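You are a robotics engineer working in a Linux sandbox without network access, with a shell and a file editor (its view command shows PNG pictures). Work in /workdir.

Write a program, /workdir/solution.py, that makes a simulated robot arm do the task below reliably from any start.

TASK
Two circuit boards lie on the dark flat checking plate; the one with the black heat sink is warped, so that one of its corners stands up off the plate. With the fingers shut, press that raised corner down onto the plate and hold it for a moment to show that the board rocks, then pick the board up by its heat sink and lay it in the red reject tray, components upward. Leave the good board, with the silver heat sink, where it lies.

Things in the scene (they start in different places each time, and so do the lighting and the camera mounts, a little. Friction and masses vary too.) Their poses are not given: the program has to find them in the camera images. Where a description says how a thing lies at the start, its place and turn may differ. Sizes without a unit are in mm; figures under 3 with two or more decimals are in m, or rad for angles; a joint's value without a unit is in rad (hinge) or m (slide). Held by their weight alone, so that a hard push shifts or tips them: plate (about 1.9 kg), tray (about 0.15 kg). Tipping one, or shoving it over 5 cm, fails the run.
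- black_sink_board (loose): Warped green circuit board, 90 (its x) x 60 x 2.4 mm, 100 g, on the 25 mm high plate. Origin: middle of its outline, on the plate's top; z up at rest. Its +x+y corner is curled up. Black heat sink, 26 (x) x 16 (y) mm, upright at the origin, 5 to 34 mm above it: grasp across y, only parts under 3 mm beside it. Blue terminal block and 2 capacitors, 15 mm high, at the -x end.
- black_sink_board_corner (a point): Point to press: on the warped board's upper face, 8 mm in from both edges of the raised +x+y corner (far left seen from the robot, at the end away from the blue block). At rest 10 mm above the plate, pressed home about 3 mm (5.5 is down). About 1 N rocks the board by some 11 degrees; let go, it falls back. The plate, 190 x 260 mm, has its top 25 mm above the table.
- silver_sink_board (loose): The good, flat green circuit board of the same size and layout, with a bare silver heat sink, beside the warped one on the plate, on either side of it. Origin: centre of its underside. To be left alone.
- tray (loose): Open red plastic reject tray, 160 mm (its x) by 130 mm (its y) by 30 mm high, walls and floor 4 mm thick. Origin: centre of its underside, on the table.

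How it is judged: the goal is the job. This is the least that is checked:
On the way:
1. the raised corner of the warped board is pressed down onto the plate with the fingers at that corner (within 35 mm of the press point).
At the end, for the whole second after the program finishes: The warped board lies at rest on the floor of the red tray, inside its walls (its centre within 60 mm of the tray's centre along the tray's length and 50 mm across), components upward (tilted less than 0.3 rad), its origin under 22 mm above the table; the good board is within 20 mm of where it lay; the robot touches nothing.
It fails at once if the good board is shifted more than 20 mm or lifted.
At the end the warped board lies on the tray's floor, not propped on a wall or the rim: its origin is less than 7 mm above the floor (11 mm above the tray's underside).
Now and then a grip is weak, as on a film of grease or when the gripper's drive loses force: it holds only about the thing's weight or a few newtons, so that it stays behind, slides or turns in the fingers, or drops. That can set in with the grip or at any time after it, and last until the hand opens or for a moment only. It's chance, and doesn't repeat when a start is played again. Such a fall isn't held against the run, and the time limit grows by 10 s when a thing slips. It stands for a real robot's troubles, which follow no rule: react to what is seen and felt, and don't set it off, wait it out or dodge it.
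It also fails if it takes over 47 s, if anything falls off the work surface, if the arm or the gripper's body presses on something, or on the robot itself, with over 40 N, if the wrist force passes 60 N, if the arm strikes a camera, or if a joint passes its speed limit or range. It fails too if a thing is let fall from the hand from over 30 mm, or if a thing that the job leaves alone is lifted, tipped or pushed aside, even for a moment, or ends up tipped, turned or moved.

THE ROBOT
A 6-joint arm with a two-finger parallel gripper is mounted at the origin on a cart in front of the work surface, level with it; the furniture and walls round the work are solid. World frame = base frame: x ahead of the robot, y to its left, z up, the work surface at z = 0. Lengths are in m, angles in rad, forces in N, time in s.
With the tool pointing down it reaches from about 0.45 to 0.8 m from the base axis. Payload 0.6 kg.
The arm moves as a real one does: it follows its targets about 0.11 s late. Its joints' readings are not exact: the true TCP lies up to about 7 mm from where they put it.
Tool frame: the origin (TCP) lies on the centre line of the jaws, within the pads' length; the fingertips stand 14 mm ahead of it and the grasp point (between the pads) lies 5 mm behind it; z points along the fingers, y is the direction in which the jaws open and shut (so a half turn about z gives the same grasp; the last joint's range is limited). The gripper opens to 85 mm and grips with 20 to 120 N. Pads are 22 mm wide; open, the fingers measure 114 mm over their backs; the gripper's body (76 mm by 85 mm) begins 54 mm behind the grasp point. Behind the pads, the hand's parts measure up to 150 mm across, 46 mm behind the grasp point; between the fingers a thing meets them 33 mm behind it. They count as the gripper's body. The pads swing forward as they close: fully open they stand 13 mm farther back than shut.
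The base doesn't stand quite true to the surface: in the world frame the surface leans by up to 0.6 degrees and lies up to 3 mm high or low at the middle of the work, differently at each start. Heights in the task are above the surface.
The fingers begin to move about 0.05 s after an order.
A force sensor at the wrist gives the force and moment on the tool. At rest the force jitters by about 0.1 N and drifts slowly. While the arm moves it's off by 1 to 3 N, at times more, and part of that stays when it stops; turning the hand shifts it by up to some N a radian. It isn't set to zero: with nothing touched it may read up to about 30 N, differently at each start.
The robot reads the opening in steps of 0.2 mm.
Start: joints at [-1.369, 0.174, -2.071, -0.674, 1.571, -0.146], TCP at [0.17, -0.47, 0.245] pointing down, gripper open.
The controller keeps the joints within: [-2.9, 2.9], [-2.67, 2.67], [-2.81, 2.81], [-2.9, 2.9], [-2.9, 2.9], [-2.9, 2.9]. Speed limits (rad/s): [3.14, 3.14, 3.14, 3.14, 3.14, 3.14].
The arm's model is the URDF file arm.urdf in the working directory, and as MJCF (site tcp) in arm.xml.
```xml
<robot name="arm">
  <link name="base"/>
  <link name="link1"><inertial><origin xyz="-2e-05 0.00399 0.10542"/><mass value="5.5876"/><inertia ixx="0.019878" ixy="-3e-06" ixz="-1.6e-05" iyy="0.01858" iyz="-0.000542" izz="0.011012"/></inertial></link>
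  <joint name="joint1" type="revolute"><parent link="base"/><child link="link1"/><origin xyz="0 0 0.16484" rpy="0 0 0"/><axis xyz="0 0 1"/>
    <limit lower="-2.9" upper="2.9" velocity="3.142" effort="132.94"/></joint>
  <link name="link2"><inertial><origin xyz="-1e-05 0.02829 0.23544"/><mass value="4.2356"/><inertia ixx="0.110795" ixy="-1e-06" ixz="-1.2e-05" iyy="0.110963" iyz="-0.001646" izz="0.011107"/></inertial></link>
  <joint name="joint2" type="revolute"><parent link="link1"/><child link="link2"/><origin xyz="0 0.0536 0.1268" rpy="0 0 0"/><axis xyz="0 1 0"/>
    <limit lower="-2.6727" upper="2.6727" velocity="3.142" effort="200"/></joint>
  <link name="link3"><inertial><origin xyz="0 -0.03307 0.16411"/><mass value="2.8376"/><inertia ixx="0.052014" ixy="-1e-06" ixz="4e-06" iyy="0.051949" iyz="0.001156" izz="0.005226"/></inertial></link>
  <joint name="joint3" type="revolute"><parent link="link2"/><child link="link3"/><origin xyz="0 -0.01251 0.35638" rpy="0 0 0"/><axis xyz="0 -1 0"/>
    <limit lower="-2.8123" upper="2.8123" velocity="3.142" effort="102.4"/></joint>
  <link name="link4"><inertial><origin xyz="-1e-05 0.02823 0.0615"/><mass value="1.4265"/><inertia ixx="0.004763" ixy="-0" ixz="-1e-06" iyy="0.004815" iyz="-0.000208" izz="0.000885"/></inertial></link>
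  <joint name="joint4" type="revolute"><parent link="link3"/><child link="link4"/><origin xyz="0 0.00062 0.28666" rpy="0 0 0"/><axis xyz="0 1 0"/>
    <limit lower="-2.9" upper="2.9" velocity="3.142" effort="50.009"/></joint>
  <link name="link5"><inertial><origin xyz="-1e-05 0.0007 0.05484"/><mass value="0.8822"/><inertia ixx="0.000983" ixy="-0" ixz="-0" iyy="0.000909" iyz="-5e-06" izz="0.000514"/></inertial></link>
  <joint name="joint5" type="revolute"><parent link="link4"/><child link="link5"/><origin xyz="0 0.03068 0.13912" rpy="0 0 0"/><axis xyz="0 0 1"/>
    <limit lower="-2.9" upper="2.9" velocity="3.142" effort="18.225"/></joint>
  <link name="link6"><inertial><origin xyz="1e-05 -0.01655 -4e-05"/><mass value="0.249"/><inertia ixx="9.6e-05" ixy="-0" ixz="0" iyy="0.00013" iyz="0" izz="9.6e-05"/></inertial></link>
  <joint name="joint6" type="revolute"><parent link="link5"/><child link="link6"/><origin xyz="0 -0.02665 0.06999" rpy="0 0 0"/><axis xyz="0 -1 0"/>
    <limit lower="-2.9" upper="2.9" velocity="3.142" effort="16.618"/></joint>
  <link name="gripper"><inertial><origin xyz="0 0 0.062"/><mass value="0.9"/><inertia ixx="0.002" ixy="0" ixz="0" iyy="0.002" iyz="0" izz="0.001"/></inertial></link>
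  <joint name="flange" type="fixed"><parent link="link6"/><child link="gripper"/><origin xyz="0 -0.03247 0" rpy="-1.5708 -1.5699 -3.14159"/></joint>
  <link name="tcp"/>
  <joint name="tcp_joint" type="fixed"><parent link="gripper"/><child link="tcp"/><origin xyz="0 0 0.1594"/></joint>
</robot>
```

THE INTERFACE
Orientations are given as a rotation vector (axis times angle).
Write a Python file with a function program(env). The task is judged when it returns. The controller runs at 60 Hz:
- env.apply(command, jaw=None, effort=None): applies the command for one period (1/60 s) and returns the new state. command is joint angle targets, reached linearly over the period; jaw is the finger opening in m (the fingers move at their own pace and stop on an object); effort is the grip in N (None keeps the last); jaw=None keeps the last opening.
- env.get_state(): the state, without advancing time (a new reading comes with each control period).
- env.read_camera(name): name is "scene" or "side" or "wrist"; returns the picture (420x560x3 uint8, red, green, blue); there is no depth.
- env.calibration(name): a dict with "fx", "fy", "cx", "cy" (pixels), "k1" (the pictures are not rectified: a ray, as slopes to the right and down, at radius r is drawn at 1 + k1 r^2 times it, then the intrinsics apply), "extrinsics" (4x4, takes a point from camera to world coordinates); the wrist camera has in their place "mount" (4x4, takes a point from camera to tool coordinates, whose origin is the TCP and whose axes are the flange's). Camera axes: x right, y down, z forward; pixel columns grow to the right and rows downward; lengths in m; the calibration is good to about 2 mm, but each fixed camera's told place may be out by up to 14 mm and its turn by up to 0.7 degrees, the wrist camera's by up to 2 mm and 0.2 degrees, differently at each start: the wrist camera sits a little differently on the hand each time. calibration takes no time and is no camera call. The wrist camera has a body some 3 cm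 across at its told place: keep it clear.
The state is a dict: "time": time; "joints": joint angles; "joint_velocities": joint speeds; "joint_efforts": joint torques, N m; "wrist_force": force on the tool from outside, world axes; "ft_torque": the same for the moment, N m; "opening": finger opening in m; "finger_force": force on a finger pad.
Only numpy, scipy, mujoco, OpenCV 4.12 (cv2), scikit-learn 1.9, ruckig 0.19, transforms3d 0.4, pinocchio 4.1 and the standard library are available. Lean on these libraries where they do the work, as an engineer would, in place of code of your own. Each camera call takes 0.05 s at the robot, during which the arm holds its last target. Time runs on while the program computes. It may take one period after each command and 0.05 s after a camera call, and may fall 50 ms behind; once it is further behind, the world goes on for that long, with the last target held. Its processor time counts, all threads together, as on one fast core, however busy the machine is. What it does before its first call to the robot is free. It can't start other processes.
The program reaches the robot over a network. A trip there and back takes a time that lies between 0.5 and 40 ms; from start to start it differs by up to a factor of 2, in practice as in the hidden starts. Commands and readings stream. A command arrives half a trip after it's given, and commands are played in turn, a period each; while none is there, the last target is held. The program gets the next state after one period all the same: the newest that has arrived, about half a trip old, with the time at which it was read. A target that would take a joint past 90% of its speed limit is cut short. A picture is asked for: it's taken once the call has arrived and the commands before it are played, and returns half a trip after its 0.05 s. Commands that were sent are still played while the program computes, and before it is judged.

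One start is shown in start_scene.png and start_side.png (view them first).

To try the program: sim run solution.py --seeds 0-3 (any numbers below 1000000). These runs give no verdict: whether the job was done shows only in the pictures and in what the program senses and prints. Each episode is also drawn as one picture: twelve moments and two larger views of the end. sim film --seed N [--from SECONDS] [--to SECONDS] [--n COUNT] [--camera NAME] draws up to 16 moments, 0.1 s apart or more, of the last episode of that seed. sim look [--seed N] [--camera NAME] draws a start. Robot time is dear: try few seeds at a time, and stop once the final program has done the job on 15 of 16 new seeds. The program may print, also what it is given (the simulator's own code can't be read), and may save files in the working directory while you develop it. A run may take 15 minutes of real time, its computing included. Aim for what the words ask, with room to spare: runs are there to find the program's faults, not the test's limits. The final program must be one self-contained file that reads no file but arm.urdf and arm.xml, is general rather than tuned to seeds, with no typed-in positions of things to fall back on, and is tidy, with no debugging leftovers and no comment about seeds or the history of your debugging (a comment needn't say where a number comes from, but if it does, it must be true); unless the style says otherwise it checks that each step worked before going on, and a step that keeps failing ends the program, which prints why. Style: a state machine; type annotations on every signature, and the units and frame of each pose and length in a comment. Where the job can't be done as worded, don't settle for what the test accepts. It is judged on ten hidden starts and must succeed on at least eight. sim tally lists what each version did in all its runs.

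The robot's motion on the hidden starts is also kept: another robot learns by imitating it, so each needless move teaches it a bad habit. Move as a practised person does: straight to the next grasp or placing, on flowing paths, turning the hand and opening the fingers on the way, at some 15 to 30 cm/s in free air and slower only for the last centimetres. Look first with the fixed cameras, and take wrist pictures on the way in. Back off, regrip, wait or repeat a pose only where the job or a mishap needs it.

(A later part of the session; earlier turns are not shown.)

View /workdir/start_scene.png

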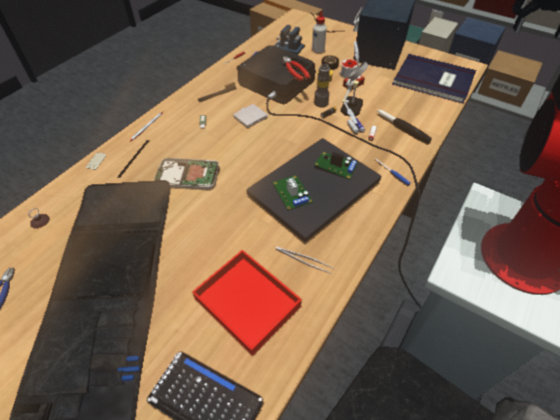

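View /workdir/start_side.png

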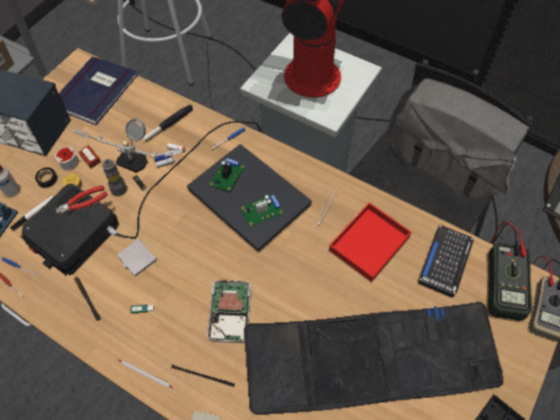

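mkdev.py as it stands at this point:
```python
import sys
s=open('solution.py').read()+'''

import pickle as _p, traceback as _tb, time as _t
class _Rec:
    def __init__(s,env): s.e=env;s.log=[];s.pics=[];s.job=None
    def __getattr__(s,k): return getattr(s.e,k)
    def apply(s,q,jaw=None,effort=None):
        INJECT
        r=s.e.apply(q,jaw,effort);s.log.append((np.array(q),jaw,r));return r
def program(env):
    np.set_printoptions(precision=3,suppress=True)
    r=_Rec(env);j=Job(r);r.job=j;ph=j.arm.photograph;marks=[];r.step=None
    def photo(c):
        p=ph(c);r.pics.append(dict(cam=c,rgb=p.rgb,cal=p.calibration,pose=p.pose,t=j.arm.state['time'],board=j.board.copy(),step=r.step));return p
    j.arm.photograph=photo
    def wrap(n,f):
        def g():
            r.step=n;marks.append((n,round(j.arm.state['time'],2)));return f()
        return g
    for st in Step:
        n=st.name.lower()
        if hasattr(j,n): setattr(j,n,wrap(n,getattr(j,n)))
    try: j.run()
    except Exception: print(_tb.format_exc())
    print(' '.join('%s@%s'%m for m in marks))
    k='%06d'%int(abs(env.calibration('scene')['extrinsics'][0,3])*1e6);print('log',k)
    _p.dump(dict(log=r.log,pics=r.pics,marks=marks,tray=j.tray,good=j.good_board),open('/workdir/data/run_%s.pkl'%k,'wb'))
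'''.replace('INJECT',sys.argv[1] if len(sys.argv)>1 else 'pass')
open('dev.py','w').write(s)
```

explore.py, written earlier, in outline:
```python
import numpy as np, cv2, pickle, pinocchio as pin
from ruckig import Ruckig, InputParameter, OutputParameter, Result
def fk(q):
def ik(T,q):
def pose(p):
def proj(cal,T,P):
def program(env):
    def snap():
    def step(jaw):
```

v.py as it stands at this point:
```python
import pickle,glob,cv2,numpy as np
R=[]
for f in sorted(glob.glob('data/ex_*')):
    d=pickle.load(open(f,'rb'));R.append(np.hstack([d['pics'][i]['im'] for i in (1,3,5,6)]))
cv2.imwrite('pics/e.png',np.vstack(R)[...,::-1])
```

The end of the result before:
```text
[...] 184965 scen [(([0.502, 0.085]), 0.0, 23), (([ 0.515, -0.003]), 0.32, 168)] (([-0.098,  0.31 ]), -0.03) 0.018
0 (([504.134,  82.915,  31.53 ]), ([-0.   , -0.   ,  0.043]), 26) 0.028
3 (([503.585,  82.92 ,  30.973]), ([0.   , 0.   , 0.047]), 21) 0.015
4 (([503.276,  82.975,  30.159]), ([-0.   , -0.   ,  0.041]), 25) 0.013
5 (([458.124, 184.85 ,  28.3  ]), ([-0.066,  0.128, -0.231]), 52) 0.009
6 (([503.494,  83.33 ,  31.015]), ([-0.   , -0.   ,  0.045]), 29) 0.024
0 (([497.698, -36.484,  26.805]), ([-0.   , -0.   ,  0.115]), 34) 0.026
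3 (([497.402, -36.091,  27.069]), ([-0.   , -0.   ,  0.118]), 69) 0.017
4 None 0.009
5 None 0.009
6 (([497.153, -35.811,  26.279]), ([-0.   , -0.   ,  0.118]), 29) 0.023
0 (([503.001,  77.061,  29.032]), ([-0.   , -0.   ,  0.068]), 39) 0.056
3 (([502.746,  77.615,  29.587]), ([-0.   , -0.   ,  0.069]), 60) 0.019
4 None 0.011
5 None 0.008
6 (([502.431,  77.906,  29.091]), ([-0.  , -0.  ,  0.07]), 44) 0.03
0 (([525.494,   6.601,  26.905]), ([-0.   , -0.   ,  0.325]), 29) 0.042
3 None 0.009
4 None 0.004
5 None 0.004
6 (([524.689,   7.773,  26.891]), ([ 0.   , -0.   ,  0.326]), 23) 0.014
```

```bash
cd /workdir; python mkdev.py; sim run dev.py --seeds 0-2
```

```text
seed 0: ran (13.55 s, 0.05 s of it while the program computed)
  peaks (forces smoothed over 0.04 s; joint_speed as a share of its limit): {'wrist_N': 16.63, 'joint_speed': 0.27}
  printed:
    press -3.033026306061948 [ 1.036 -0.792  3.121]
    moved [-0.095  0.505 -2.165] [ 0.    -0.    -0.001]
    place True 1.0015241343176857 [-1.118 -1.901  3.856]
    end [[ 1.     0.004 -0.     0.002]
     [-0.004  1.    -0.     0.   ]
     [ 0.     0.     1.     0.004]
     [ 0.     0.     0.     1.   ]]
    Done: the warped board was rocked and lies in the reject tray.
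    survey@0.0 approach@0.16 press@2.84 reach@5.95 grasp@7.48 carry@7.88 place@9.66 inspect@11.34
    log 159878
seed 1: ran (12.95 s, 0.06 s of it while the program computed)
  peaks (forces smoothed over 0.04 s; joint_speed as a share of its limit): {'wrist_N': 16.19, 'joint_speed': 0.27}
  printed:
    press -3.08138534000324 [-0.713  0.021  3.822]
    moved [-0.066  0.913 -1.167] [ 0.    -0.    -0.004]
    place True 5.789141447733473 [-1.192 -0.934  3.72 ]
    end None
    Done: the warped board was rocked and lies in the reject tray.
    survey@0.0 approach@0.15 press@2.84 reach@5.95 grasp@7.5 carry@7.88 place@9.53 inspect@10.78
    log 184965
seed 2: ran (13.37 s, 0.06 s of it while the program computed)
  peaks (forces smoothed over 0.04 s; joint_speed as a share of its limit): {'wrist_N': 17.5, 'joint_speed': 0.31}
  printed:
    press -1.0154409268195441 [ 0.157 -0.332  3.032]
    moved [-0.406  0.439 -0.563] [ 0.    -0.    -0.002]
    place True 1.6032455343262981 [-1.21  -2.083  4.761]
    end [[-1.    -0.007  0.    -0.002]
     [ 0.007 -1.     0.    -0.001]
     [ 0.     0.     1.     0.005]
     [ 0.     0.     0.     1.   ]]
    Done: the warped board was rocked and lies in the reject tray.
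    survey@0.0 approach@0.17 press@2.75 reach@5.74 grasp@7.28 carry@7.68 place@9.48 inspect@11.17
    log 151335
seed 0 drawn, picture: /workdir/pics/film_33_0.png
seed 1 drawn, picture: /workdir/pics/film_33_1.png
seed 2 drawn, picture: /workdir/pics/film_33_2.png
3 run
```

```bash
cd /workdir; cat > show.py <<'E'
import pickle,sys,cv2,numpy as np
R=[]
for k in sys.argv[1:]:
    d=pickle.load(open(f'data/run_{k}.pkl','rb'))
    for p in d['pics']:
        if p['cam']=='wrist':
            im=p['rgb'][40:400,130:490].copy();cv2.putText(im,'%s %s %.1f'%(k,p['step'],p['t']),(3,15),0,.5,(0,255,255));R.append(im)
while len(R)%6:R.append(R[0]*0)
cv2.imwrite('pics/e.png',np.vstack([np.hstack(R[i:i+6]) for i in range(0,len(R),6)])[...,::-1])
E
cat > tr.py <<'E'
import pickle,sys,numpy as np
from explore import fk
np.set_printoptions(precision=1,suppress=True,linewidth=170)
d=pickle.load(open(f'data/run_{sys.argv[1]}.pkl','rb'));a,b,n=float(sys.argv[2]),float(sys.argv[3]),int(sys.argv[4])
f0=d['log'][0][2]['wrist_force']
for q,j,s in [l for l in d['log'] if a<=l[2]['time']<=b][::n]:
    print('%.2f'%s['time'],'cmd %.1f'%(fk(q)[2,3]*1e3),fk(s['joints'])[:3,3]*1e3,s['wrist_force']-f0,j,'%.1f %.1f'%(s['opening']*1e3,s['finger_force']))
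E
python show.py 159878 184965 151335; python tr.py 159878 3.4 8.2 3; echo; python tr.py 184965 7.5 11.4 3
```

View /workdir/pics/e.png

```text
3.41 cmd 100.6 [502.5  96.4 122.9] [-1.8 -0.8  0.4] 0.0 0.0 0.0
3.46 cmd 92.6 [510.2  98.4 114.8] [-0.9 -0.2  0.4] 0.0 0.0 0.0
3.51 cmd 84.6 [517.9 100.3 106.6] [-0.1 -0.  -0.8] 0.0 0.0 0.0
3.56 cmd 77.1 [525.1 102.2  98.6] [-0.  -1.3 -0.3] 0.0 0.0 0.0
3.61 cmd 70.8 [531.3 103.7  90.6] [-0.3  0.2 -1.2] 0.0 0.0 0.0
3.66 cmd 66.4 [535.6 104.8  82.7] [-0.4 -0.5 -0.6] 0.0 0.0 0.0
3.71 cmd 64.1 [537.9 105.5  75.3] [-0.3 -0.9 -0.5] 0.0 0.0 0.0
3.76 cmd 63.0 [538.5 105.8  69. ] [-0.3 -0.4 -0.5] 0.0 0.0 0.0
3.81 cmd 62.2 [538.5 105.8  64.7] [-0.8 -0.6 -1.5] 0.0 0.0 0.0
3.86 cmd 61.5 [538.7 105.9  62.8] [-1.  -0.5 -0.5] 0.0 0.0 0.0
3.91 cmd 60.8 [539.5 106.1  62.5] [-0.6 -0.2 -0.3] 0.0 0.0 0.0
3.96 cmd 60.1 [540.1 106.2  62.4] [-0.7 -0.4  0.3] 0.0 0.0 0.0
4.01 cmd 59.4 [540.3 106.2  62.1] [-0.8 -0.   0.2] 0.0 0.0 0.0
4.06 cmd 58.7 [540.2 106.3  61.4] [-0.9 -0.3  0.4] 0.0 0.0 0.0
4.11 cmd 58.0 [540.1 106.3  60.6] [-0.8 -0.2  0.2] 0.0 0.0 0.0
4.16 cmd 57.3 [540.1 106.3  59.9] [-0.9 -1.1  0.1] 0.0 0.0 0.0
4.21 cmd 56.6 [540.  106.3  59. ] [-0.8 -0.5  0.2] 0.0 0.0 0.0
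4.26 cmd 55.9 [539.9 106.3  58.2] [-0.5 -0.7  0.2] 0.0 0.0 0.0
4.31 cmd 55.2 [539.8 106.3  57.4] [-0.7 -0.4 -0.4] 0.0 0.0 0.0
4.36 cmd 54.5 [539.8 106.3  56.6] [-0.9 -0.3 -0.3] 0.0 0.0 0.0
4.41 cmd 53.8 [539.8 106.3  55.9] [-0.9 -0.1  0.1] 0.0 0.0 0.0
4.46 cmd 53.1 [539.8 106.3  55.2] [-0.7 -0.2  0.1] 0.0 0.0 0.1
4.51 cmd 52.4 [539.9 106.4  54.5] [-0.8 -0.3  0.3] 0.0 0.0 0.2
4.56 cmd 51.7 [539.9 106.4  53.9] [-0.5  0.3  0.3] 0.0 0.0 0.2
4.61 cmd 51.0 [539.9 106.4  53.2] [-0.8 -0.   0.6] 0.0 0.0 0.2
4.66 cmd 50.3 [539.9 106.4  52.4] [-0.6 -0.4  0.6] 0.0 0.0 0.2
4.71 cmd 49.6 [539.9 106.4  51.7] [-0.8 -0.3  0.6] 0.0 0.0 0.2
4.76 cmd 48.9 [539.9 106.4  51. ] [-0.8 -0.3  0.4] 0.0 0.0 0.2
4.81 cmd 48.2 [539.8 106.4  50.2] [-0.9 -0.5  0.4] 0.0 0.0 0.2
4.86 cmd 47.5 [539.8 106.4  49.5] [-0.7 -0.3  0.3] 0.0 0.0 0.2
4.91 cmd 46.8 [539.8 106.4  48.8] [-0.3 -0.2  0.3] 0.0 0.0 0.2
4.96 cmd 46.1 [539.8 106.4  48.1] [-0.6  0.   0.5] 0.0 0.0 0.2
5.01 cmd 45.4 [539.8 106.4  47.4] [-0.6 -0.2  0.6] 0.0 0.0 0.3
5.06 cmd 44.7 [539.9 106.5  47. ] [-4.2 -0.2  5.9] 0.0 0.0 3.1
5.11 cmd 44.8 [540.1 106.5  46.9] [-8.  -0.9 11.6] 0.0 0.0 5.7
5.16 cmd 45.0 [540.4 106.4  46.8] [-9.6 -1.2 14.1] 0.0 0.0 7.0
5.21 cmd 45.3 [540.6 106.4  46.8] [-9.5 -1.3 14.9] 0.0 0.0 7.3
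5.26 cmd 45.6 [540.6 106.4  46.8] [-9.3 -1.2 14.7] 0.0 0.0 7.0
5.31 cmd 46.0 [540.6 106.4  46.8] [-9.4 -1.1 14.6] 0.0 0.0 7.1
5.36 cmd 46.3 [540.6 106.4  46.8] [-9.  -1.  14.4] 0.0 0.0 6.8
5.41 cmd 46.5 [540.6 106.4  46.9] [-7.5 -0.7 11.7] 0.0 0.0 5.7
5.46 cmd 46.8 [540.6 106.4  46.9] [-5.6 -1.   9.2] 0.0 0.0 4.4
5.51 cmd 46.9 [540.6 106.4  47. ] [-3.8 -0.5  7. ] 0.0 0.0 3.3
5.56 cmd 47.0 [540.5 106.4  47. ] [-2.3 -0.4  5.3] 0.0 0.0 2.5
5.61 cmd 47.0 [540.5 106.4  47.1] [-1.4 -0.1  4.2] 0.0 0.0 2.0
5.66 cmd 47.0 [540.5 106.4  47.1] [-0.5 -0.1  3.3] 0.0 0.0 1.6
5.71 cmd 46.9 [540.4 106.4  47.1] [-0.  -0.2  3. ] 0.0 -0.0 1.4
5.76 cmd 46.9 [540.4 106.4  47.1] [ 0.4 -0.1  2.5] 0.0 -0.0 1.3
5.81 cmd 46.9 [540.4 106.4  47.2] [0.6 0.4 2.3] 0.0 -0.0 1.2
5.86 cmd 46.8 [540.4 106.4  47.2] [0.7 0.2 2.4] 0.0 -0.0 1.1
6.00 cmd 46.9 [540.4 106.4  47.2] [1.  0.  2.6] 0.0 -0.0 1.2
6.05 cmd 47.8 [540.4 106.4  47.1] [ 0.8 -0.1  2.6] 0.0 -0.0 1.2
6.10 cmd 50.2 [540.3 106.3  47.2] [0.9 0.3 2.4] 0.0 -0.0 1.1
6.15 cmd 54.6 [539.9 106.3  47.2] [ 0.6 -0.2  1.2] 0.0 -0.0 0.6
6.20 cmd 60.9 [538.7 106.1  47.7] [-0.5 -0.5  0. ] 0.0 0.0 0.2
6.25 cmd 68.2 [537.7 106.1  49.8] [-1.4 -0.7 -0.9] 0.044 -0.0 0.2
6.30 cmd 75.7 [537.6 106.   54.7] [-1.9 -1.5 -0.7] 0.044 1.4 0.1
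6.35 cmd 82.8 [538.2 106.1  61.7] [-1.1 -0.6  0.3] 0.044 8.4 0.0
6.40 cmd 88.7 [538.7 106.2  69.4] [-1.1 -0.3 -0.5] 0.044 15.8 0.0
6.45 cmd 92.6 [539.  106.2  77. ] [-0.8 -0.1  0. ] 0.044 23.2 0.0
6.50 cmd 94.5 [538.8 106.1  84.2] [-1.3 -0.2  0.3] 0.044 30.8 0.0
6.55 cmd 95.1 [537.7 105.4  90.1] [-1.  -0.5  0.8] 0.044 38.2 0.0
6.60 cmd 95.2 [535.  103.4  93.9] [-0.2 -0.3  1.4] 0.044 43.7 0.0
6.65 cmd 95.2 [530.1 100.4  95.2] [ 0.2 -0.3  0.4] 0.044 44.1 0.0
6.70 cmd 95.2 [524.   96.9  95.1] [ 0.2 -0.4  0.6] 0.044 44.1 0.0
6.75 cmd 95.2 [518.   93.1  94.9] [-0.9 -0.6  0.3] 0.044 44.1 0.0
6.80 cmd 95.2 [512.6  89.6  94.8] [-1.5 -0.9  0. ] 0.044 44.1 0.0
6.93 cmd 95.1 [504.3  84.   94.7] [-1.5 -0.6  0.3] 0.044 44.1 0.0
6.98 cmd 94.2 [504.1  83.6  95. ] [-1.  -0.3  0.3] 0.044 44.1 0.0
7.03 cmd 91.8 [504.1  83.3  95.3] [-0.7 -0.8  0.3] 0.044 44.1 0.0
7.08 cmd 87.4 [504.1  83.1  95.3] [-0.9 -0.5  0.1] 0.044 44.1 0.0
7.13 cmd 81.5 [504.8  83.2  94.7] [-1.2 -0.2  1.3] 0.044 44.1 0.0
7.18 cmd 74.8 [505.2  83.2  92.1] [-1.1  0.   1.6] 0.044 44.1 0.0
7.23 cmd 68.1 [505.1  83.2  87. ] [-0.7  0.4  0.6] 0.044 44.1 0.0
7.28 cmd 62.1 [504.5  83.2  80.5] [-0.7 -0.4  0.1] 0.044 44.1 0.0
7.33 cmd 57.6 [504.2  83.1  73.6] [-0.7 -0.6 -0.2] 0.044 44.1 0.0
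7.38 cmd 55.1 [503.8  83.1  66.8] [-0.7 -0.4  0.1] 0.044 44.1 0.0
7.43 cmd 54.2 [503.2  83.1  60.9] [-1.   0.1 -0.5] 0.044 44.1 0.0
7.48 cmd 54.0 [502.5  83.1  56.4] [-0.9  0.  -1.1] 0.044 44.1 0.0
7.53 cmd 54.0 [502.4  83.1  54.2] [-0.9 -0.1 -0.8] 0.0 44.1 0.0
7.58 cmd 54.0 [502.8  83.1  53.7] [-0.5 -0.2 -0.3] 0.0 42.5 0.0
7.63 cmd 54.0 [503.3  83.1  54. ] [-0.8 -0.3  0.1] 0.0 35.7 0.0
7.68 cmd 54.0 [503.6  83.2  54.3] [-1.  -0.3  0.3] 0.0 28.3 0.0
7.73 cmd 54.0 [503.7  83.1  54.3] [-0.7 -0.1  0.2] 0.0 20.7 0.0
7.78 cmd 54.0 [503.8  83.3  54.5] [-1.1 -0.3  0.5] 0.0 15.4 35.0
7.92 cmd 54.1 [503.8  83.3  54.5] [-1.3  0.3  1.4] 0.0 15.4 35.2
7.97 cmd 55.0 [503.8  83.3  54.5] [-1.4  0.1  1.4] 0.0 15.4 35.2
8.03 cmd 57.4 [503.8  83.3  54.5] [-1.3  0.   1.5] 0.0 15.4 35.2
8.07 cmd 61.9 [503.7  83.3  54.5] [ 0.2  0.5 -0.2] 0.0 15.4 35.0
8.12 cmd 68.3 [502.8  83.1  54.9] [-1.3 -0.4 -1.8] 0.0 15.4 34.9
8.18 cmd 75.8 [502.2  83.2  57.3] [-1.4  0.1 -2.6] 0.0 15.4 34.8

7.50 cmd 52.3 [501.3  77.4  54.2] [ 0.1  0.6 -0.1] 0.044 44.1 0.0
7.55 cmd 52.3 [501.2  77.5  52.1] [-0.   0.5 -0.5] 0.0 44.1 0.0
7.60 cmd 52.3 [501.7  77.6  51.8] [ 0.3  0.9 -0.1] 0.0 42.5 0.0
7.65 cmd 52.3 [502.4  77.8  52.3] [0.4 0.5 0.2] 0.0 35.7 0.0
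7.70 cmd 52.3 [502.8  77.9  52.6] [0.6 0.5 0.5] 0.0 28.3 0.0
7.75 cmd 52.3 [502.7  77.9  52.6] [0.3 0.3 0.5] 0.0 20.7 0.0
7.80 cmd 52.3 [502.9  77.8  52.8] [-0.2 -0.4  2.2] 0.0 15.4 34.5
7.93 cmd 52.4 [503.   78.   52.8] [0.5 0.8 1.4] 0.0 15.4 34.7
7.98 cmd 53.3 [503.   78.   52.8] [0.5 0.4 0.8] 0.0 15.4 34.6
8.03 cmd 55.6 [503.   78.   52.8] [0.7 0.4 0.7] 0.0 15.4 34.6
8.08 cmd 59.9 [502.9  78.   52.8] [1.2 0.6 0.2] 0.0 15.4 34.5
8.13 cmd 65.5 [501.9  78.   53.2] [ 0.2  0.8 -1.8] 0.0 15.4 34.4
8.18 cmd 71.7 [501.3  78.1  55.5] [ 0.3  0.9 -2.4] 0.0 15.4 34.3
8.23 cmd 77.8 [501.6  78.   60.5] [-0.1  1.2 -2.1] 0.0 15.4 34.4
8.28 cmd 82.9 [502.3  78.1  66.8] [-0.3  1.2 -0.5] 0.0 15.4 34.4
8.33 cmd 86.3 [502.7  78.1  73.2] [-0.   0.5 -0.5] 0.0 15.4 34.4
8.38 cmd 87.9 [502.8  78.3  79.1] [0.1 0.3 0.3] 0.0 15.4 34.4
8.43 cmd 88.4 [503.   79.3  84.1] [ 0.6  0.4 -0. ] 0.0 15.4 34.4
8.48 cmd 88.4 [502.6  81.6  87.5] [ 1.   0.  -0.3] 0.0 15.4 34.4
8.53 cmd 88.4 [501.1  85.8  88.8] [ 0.4 -0.3 -0. ] 0.0 15.4 34.4
8.58 cmd 88.4 [498.5  92.1  88.6] [ 0.6 -0.3 -0.8] 0.0 15.4 34.2
8.63 cmd 88.4 [495.1 100.6  88. ] [ 0.3  0.3 -0.8] 0.0 15.4 33.9
8.68 cmd 88.4 [491.5 111.   87.5] [ 0.4  0.1 -1.4] 0.0 15.8 9.6
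8.73 cmd 88.4 [487.7 123.   87.4] [ 1.  -0.2 -1.4] 0.0 15.2 37.1
8.78 cmd 88.4 [483.7 135.9  87.5] [ 0.9  0.3 -1.2] 0.0 15.2 37.1
8.83 cmd 88.4 [479.5 149.2  87.5] [ 0.8  0.1 -0.6] 0.0 15.2 37.1
8.88 cmd 88.4 [475.2 162.5  87.5] [ 0.3 -0.  -1.1] 0.0 15.2 37.1
8.93 cmd 88.4 [470.7 175.8  87.6] [-0.9  0.9 -1.9] 0.0 15.2 37.1
8.98 cmd 88.4 [466.5 189.2  87.9] [ 0.   0.3 -0.9] 0.0 15.2 37.1
9.03 cmd 88.4 [462.5 202.6  88.2] [ 0.5  0.1 -1.2] 0.0 15.2 37.1
9.08 cmd 88.4 [458.3 215.9  88.2] [ 0.4  0.1 -0.9] 0.0 15.2 37.1
9.13 cmd 88.4 [454.  229.2  88.2] [-0.2  1.  -0.4] 0.0 15.2 37.1
9.18 cmd 88.4 [449.8 242.5  88.1] [ 0.5  0.9 -0.4] 0.0 15.2 37.1
9.23 cmd 88.4 [445.6 255.8  88.1] [ 0.8  0.7 -0.1] 0.0 15.2 37.1
9.28 cmd 88.4 [441.3 269.1  88. ] [ 0.9  0.9 -0.4] 0.0 15.2 37.1
9.33 cmd 88.4 [437.1 282.4  88. ] [ 0.1  0.3 -0.5] 0.0 15.2 37.1
9.38 cmd 88.4 [432.9 295.7  87.9] [-1.   0.4 -0.8] 0.0 15.2 37.1
9.43 cmd 88.4 [428.6 309.   87.8] [ 0.2  1.  -0.3] 0.0 15.2 37.1
9.48 cmd 88.4 [424.4 322.3  87.8] [ 0.   1.2 -1.2] 0.0 15.2 37.1
9.53 cmd 88.4 [420.1 335.5  87.7] [-0.5  1.1 -1.1] 0.0 15.2 37.1
9.58 cmd 88.3 [416.  348.2  87.6] [-0.2  2.1  0.3] 0.0 15.2 37.1
9.63 cmd 87.4 [412.3 359.7  87.6] [-0.4  1.4 -0.9] 0.0 15.2 37.1
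9.68 cmd 85.0 [409.1 369.5  87.6] [ 0.3  1.2 -0.6] 0.0 15.2 37.1
9.73 cmd 80.6 [406.7 377.4  87.3] [ 0.2  1.5 -0.2] 0.0 15.2 37.1
9.78 cmd 74.4 [405.2 383.3  86.3] [-0.   1.3  0.8] 0.0 15.2 37.1
9.83 cmd 67.1 [404.6 386.8  83.5] [0.3 1.5 0.6] 0.0 15.2 37.1
9.88 cmd 59.6 [404.4 388.4  78.6] [0.3 1.1 0.4] 0.0 15.2 37.1
9.93 cmd 52.6 [404.3 388.7  71.9] [ 0.8  1.2 -0.4] 0.0 15.2 37.1
9.98 cmd 46.8 [404.  388.5  64.3] [ 0.5  1.3 -1. ] 0.0 15.2 37.1
10.03 cmd 42.9 [403.7 388.2  56.5] [ 0.6  0.5 -1.1] 0.0 15.2 37.1
10.08 cmd 41.0 [403.3 387.9  49.5] [ 1.2  0.7 -1.3] 0.0 15.2 37.1
10.13 cmd 40.0 [402.9 387.6  43.9] [ 0.4  0.5 -1.5] 0.0 15.2 37.1
10.18 cmd 39.2 [402.8 387.5  40.4] [ 0.1  0.9 -1.3] 0.0 15.2 37.1
10.23 cmd 38.5 [403.4 388.   39.2] [ 0.2  0.5 -0.8] 0.0 15.2 37.1
10.28 cmd 37.8 [404.3 388.7  39.2] [ 0.8  0.5 -0.7] 0.0 15.2 37.1
10.33 cmd 37.1 [404.9 389.1  39.2] [ 0.6  0.7 -0.7] 0.0 15.2 37.1
10.38 cmd 36.4 [405.1 389.2  38.8] [ 0.6  0.7 -0.6] 0.0 15.2 37.1
10.43 cmd 35.7 [405.1 389.3  38.2] [-0.3  0.1  3. ] 0.0 15.2 37.6
10.48 cmd 35.0 [405.6 389.6  38.2] [-0.3 -0.   4.4] 0.0 15.2 37.8
10.62 cmd 34.8 [406.5 390.4  37.9] [-1.2 -0.7 10.5] 0.044 15.2 38.7
10.67 cmd 34.8 [406.6 390.4  37.7] [-1.3 -0.8 10.6] 0.044 15.2 38.7
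10.72 cmd 34.8 [406.1 389.8  36.4] [0.4 0.7 0.6] 0.044 21.1 0.0
10.77 cmd 34.8 [405.1 389.2  35. ] [-0.4  0.1 -0.9] 0.044 28.5 0.0
10.82 cmd 34.8 [405.6 389.6  35.4] [0.2 1.2 0.4] 0.044 36.1 0.0
10.87 cmd 35.4 [405.7 389.5  35.6] [0.3 0.9 0.6] 0.044 43.1 0.0
10.92 cmd 37.2 [405.3 389.3  35.1] [ 0.3  0.7 -0.1] 0.044 43.9 0.0
10.97 cmd 40.9 [405.2 389.3  35.1] [0.4 1.  0.3] 0.044 44.1 0.0
11.02 cmd 46.7 [404.9 388.9  35.4] [ 0.4  0.7 -0.3] 0.044 44.1 0.0
11.07 cmd 54.0 [404.2 388.4  37.1] [-0.3  0.8 -0.6] 0.044 44.1 0.0
11.12 cmd 61.9 [403.9 388.3  41.3] [ 0.2  0.5 -0.7] 0.044 44.1 0.0
11.17 cmd 69.9 [404.3 388.5  47.8] [ 0.3  0.3 -0.5] 0.044 44.1 0.0
11.22 cmd 77.9 [404.8 388.9  55.7] [0.4 1.3 0.5] 0.044 44.1 0.0
11.27 cmd 85.8 [405.  389.1  63.9] [0.6 0.8 0.2] 0.044 44.1 0.0
11.32 cmd 93.1 [405.1 389.1  72. ] [0.2 2.3 0.6] 0.044 44.1 0.0
11.37 cmd 99.0 [405.1 389.1  80.1] [0.8 1.1 0.9] 0.044 44.1 0.0
```

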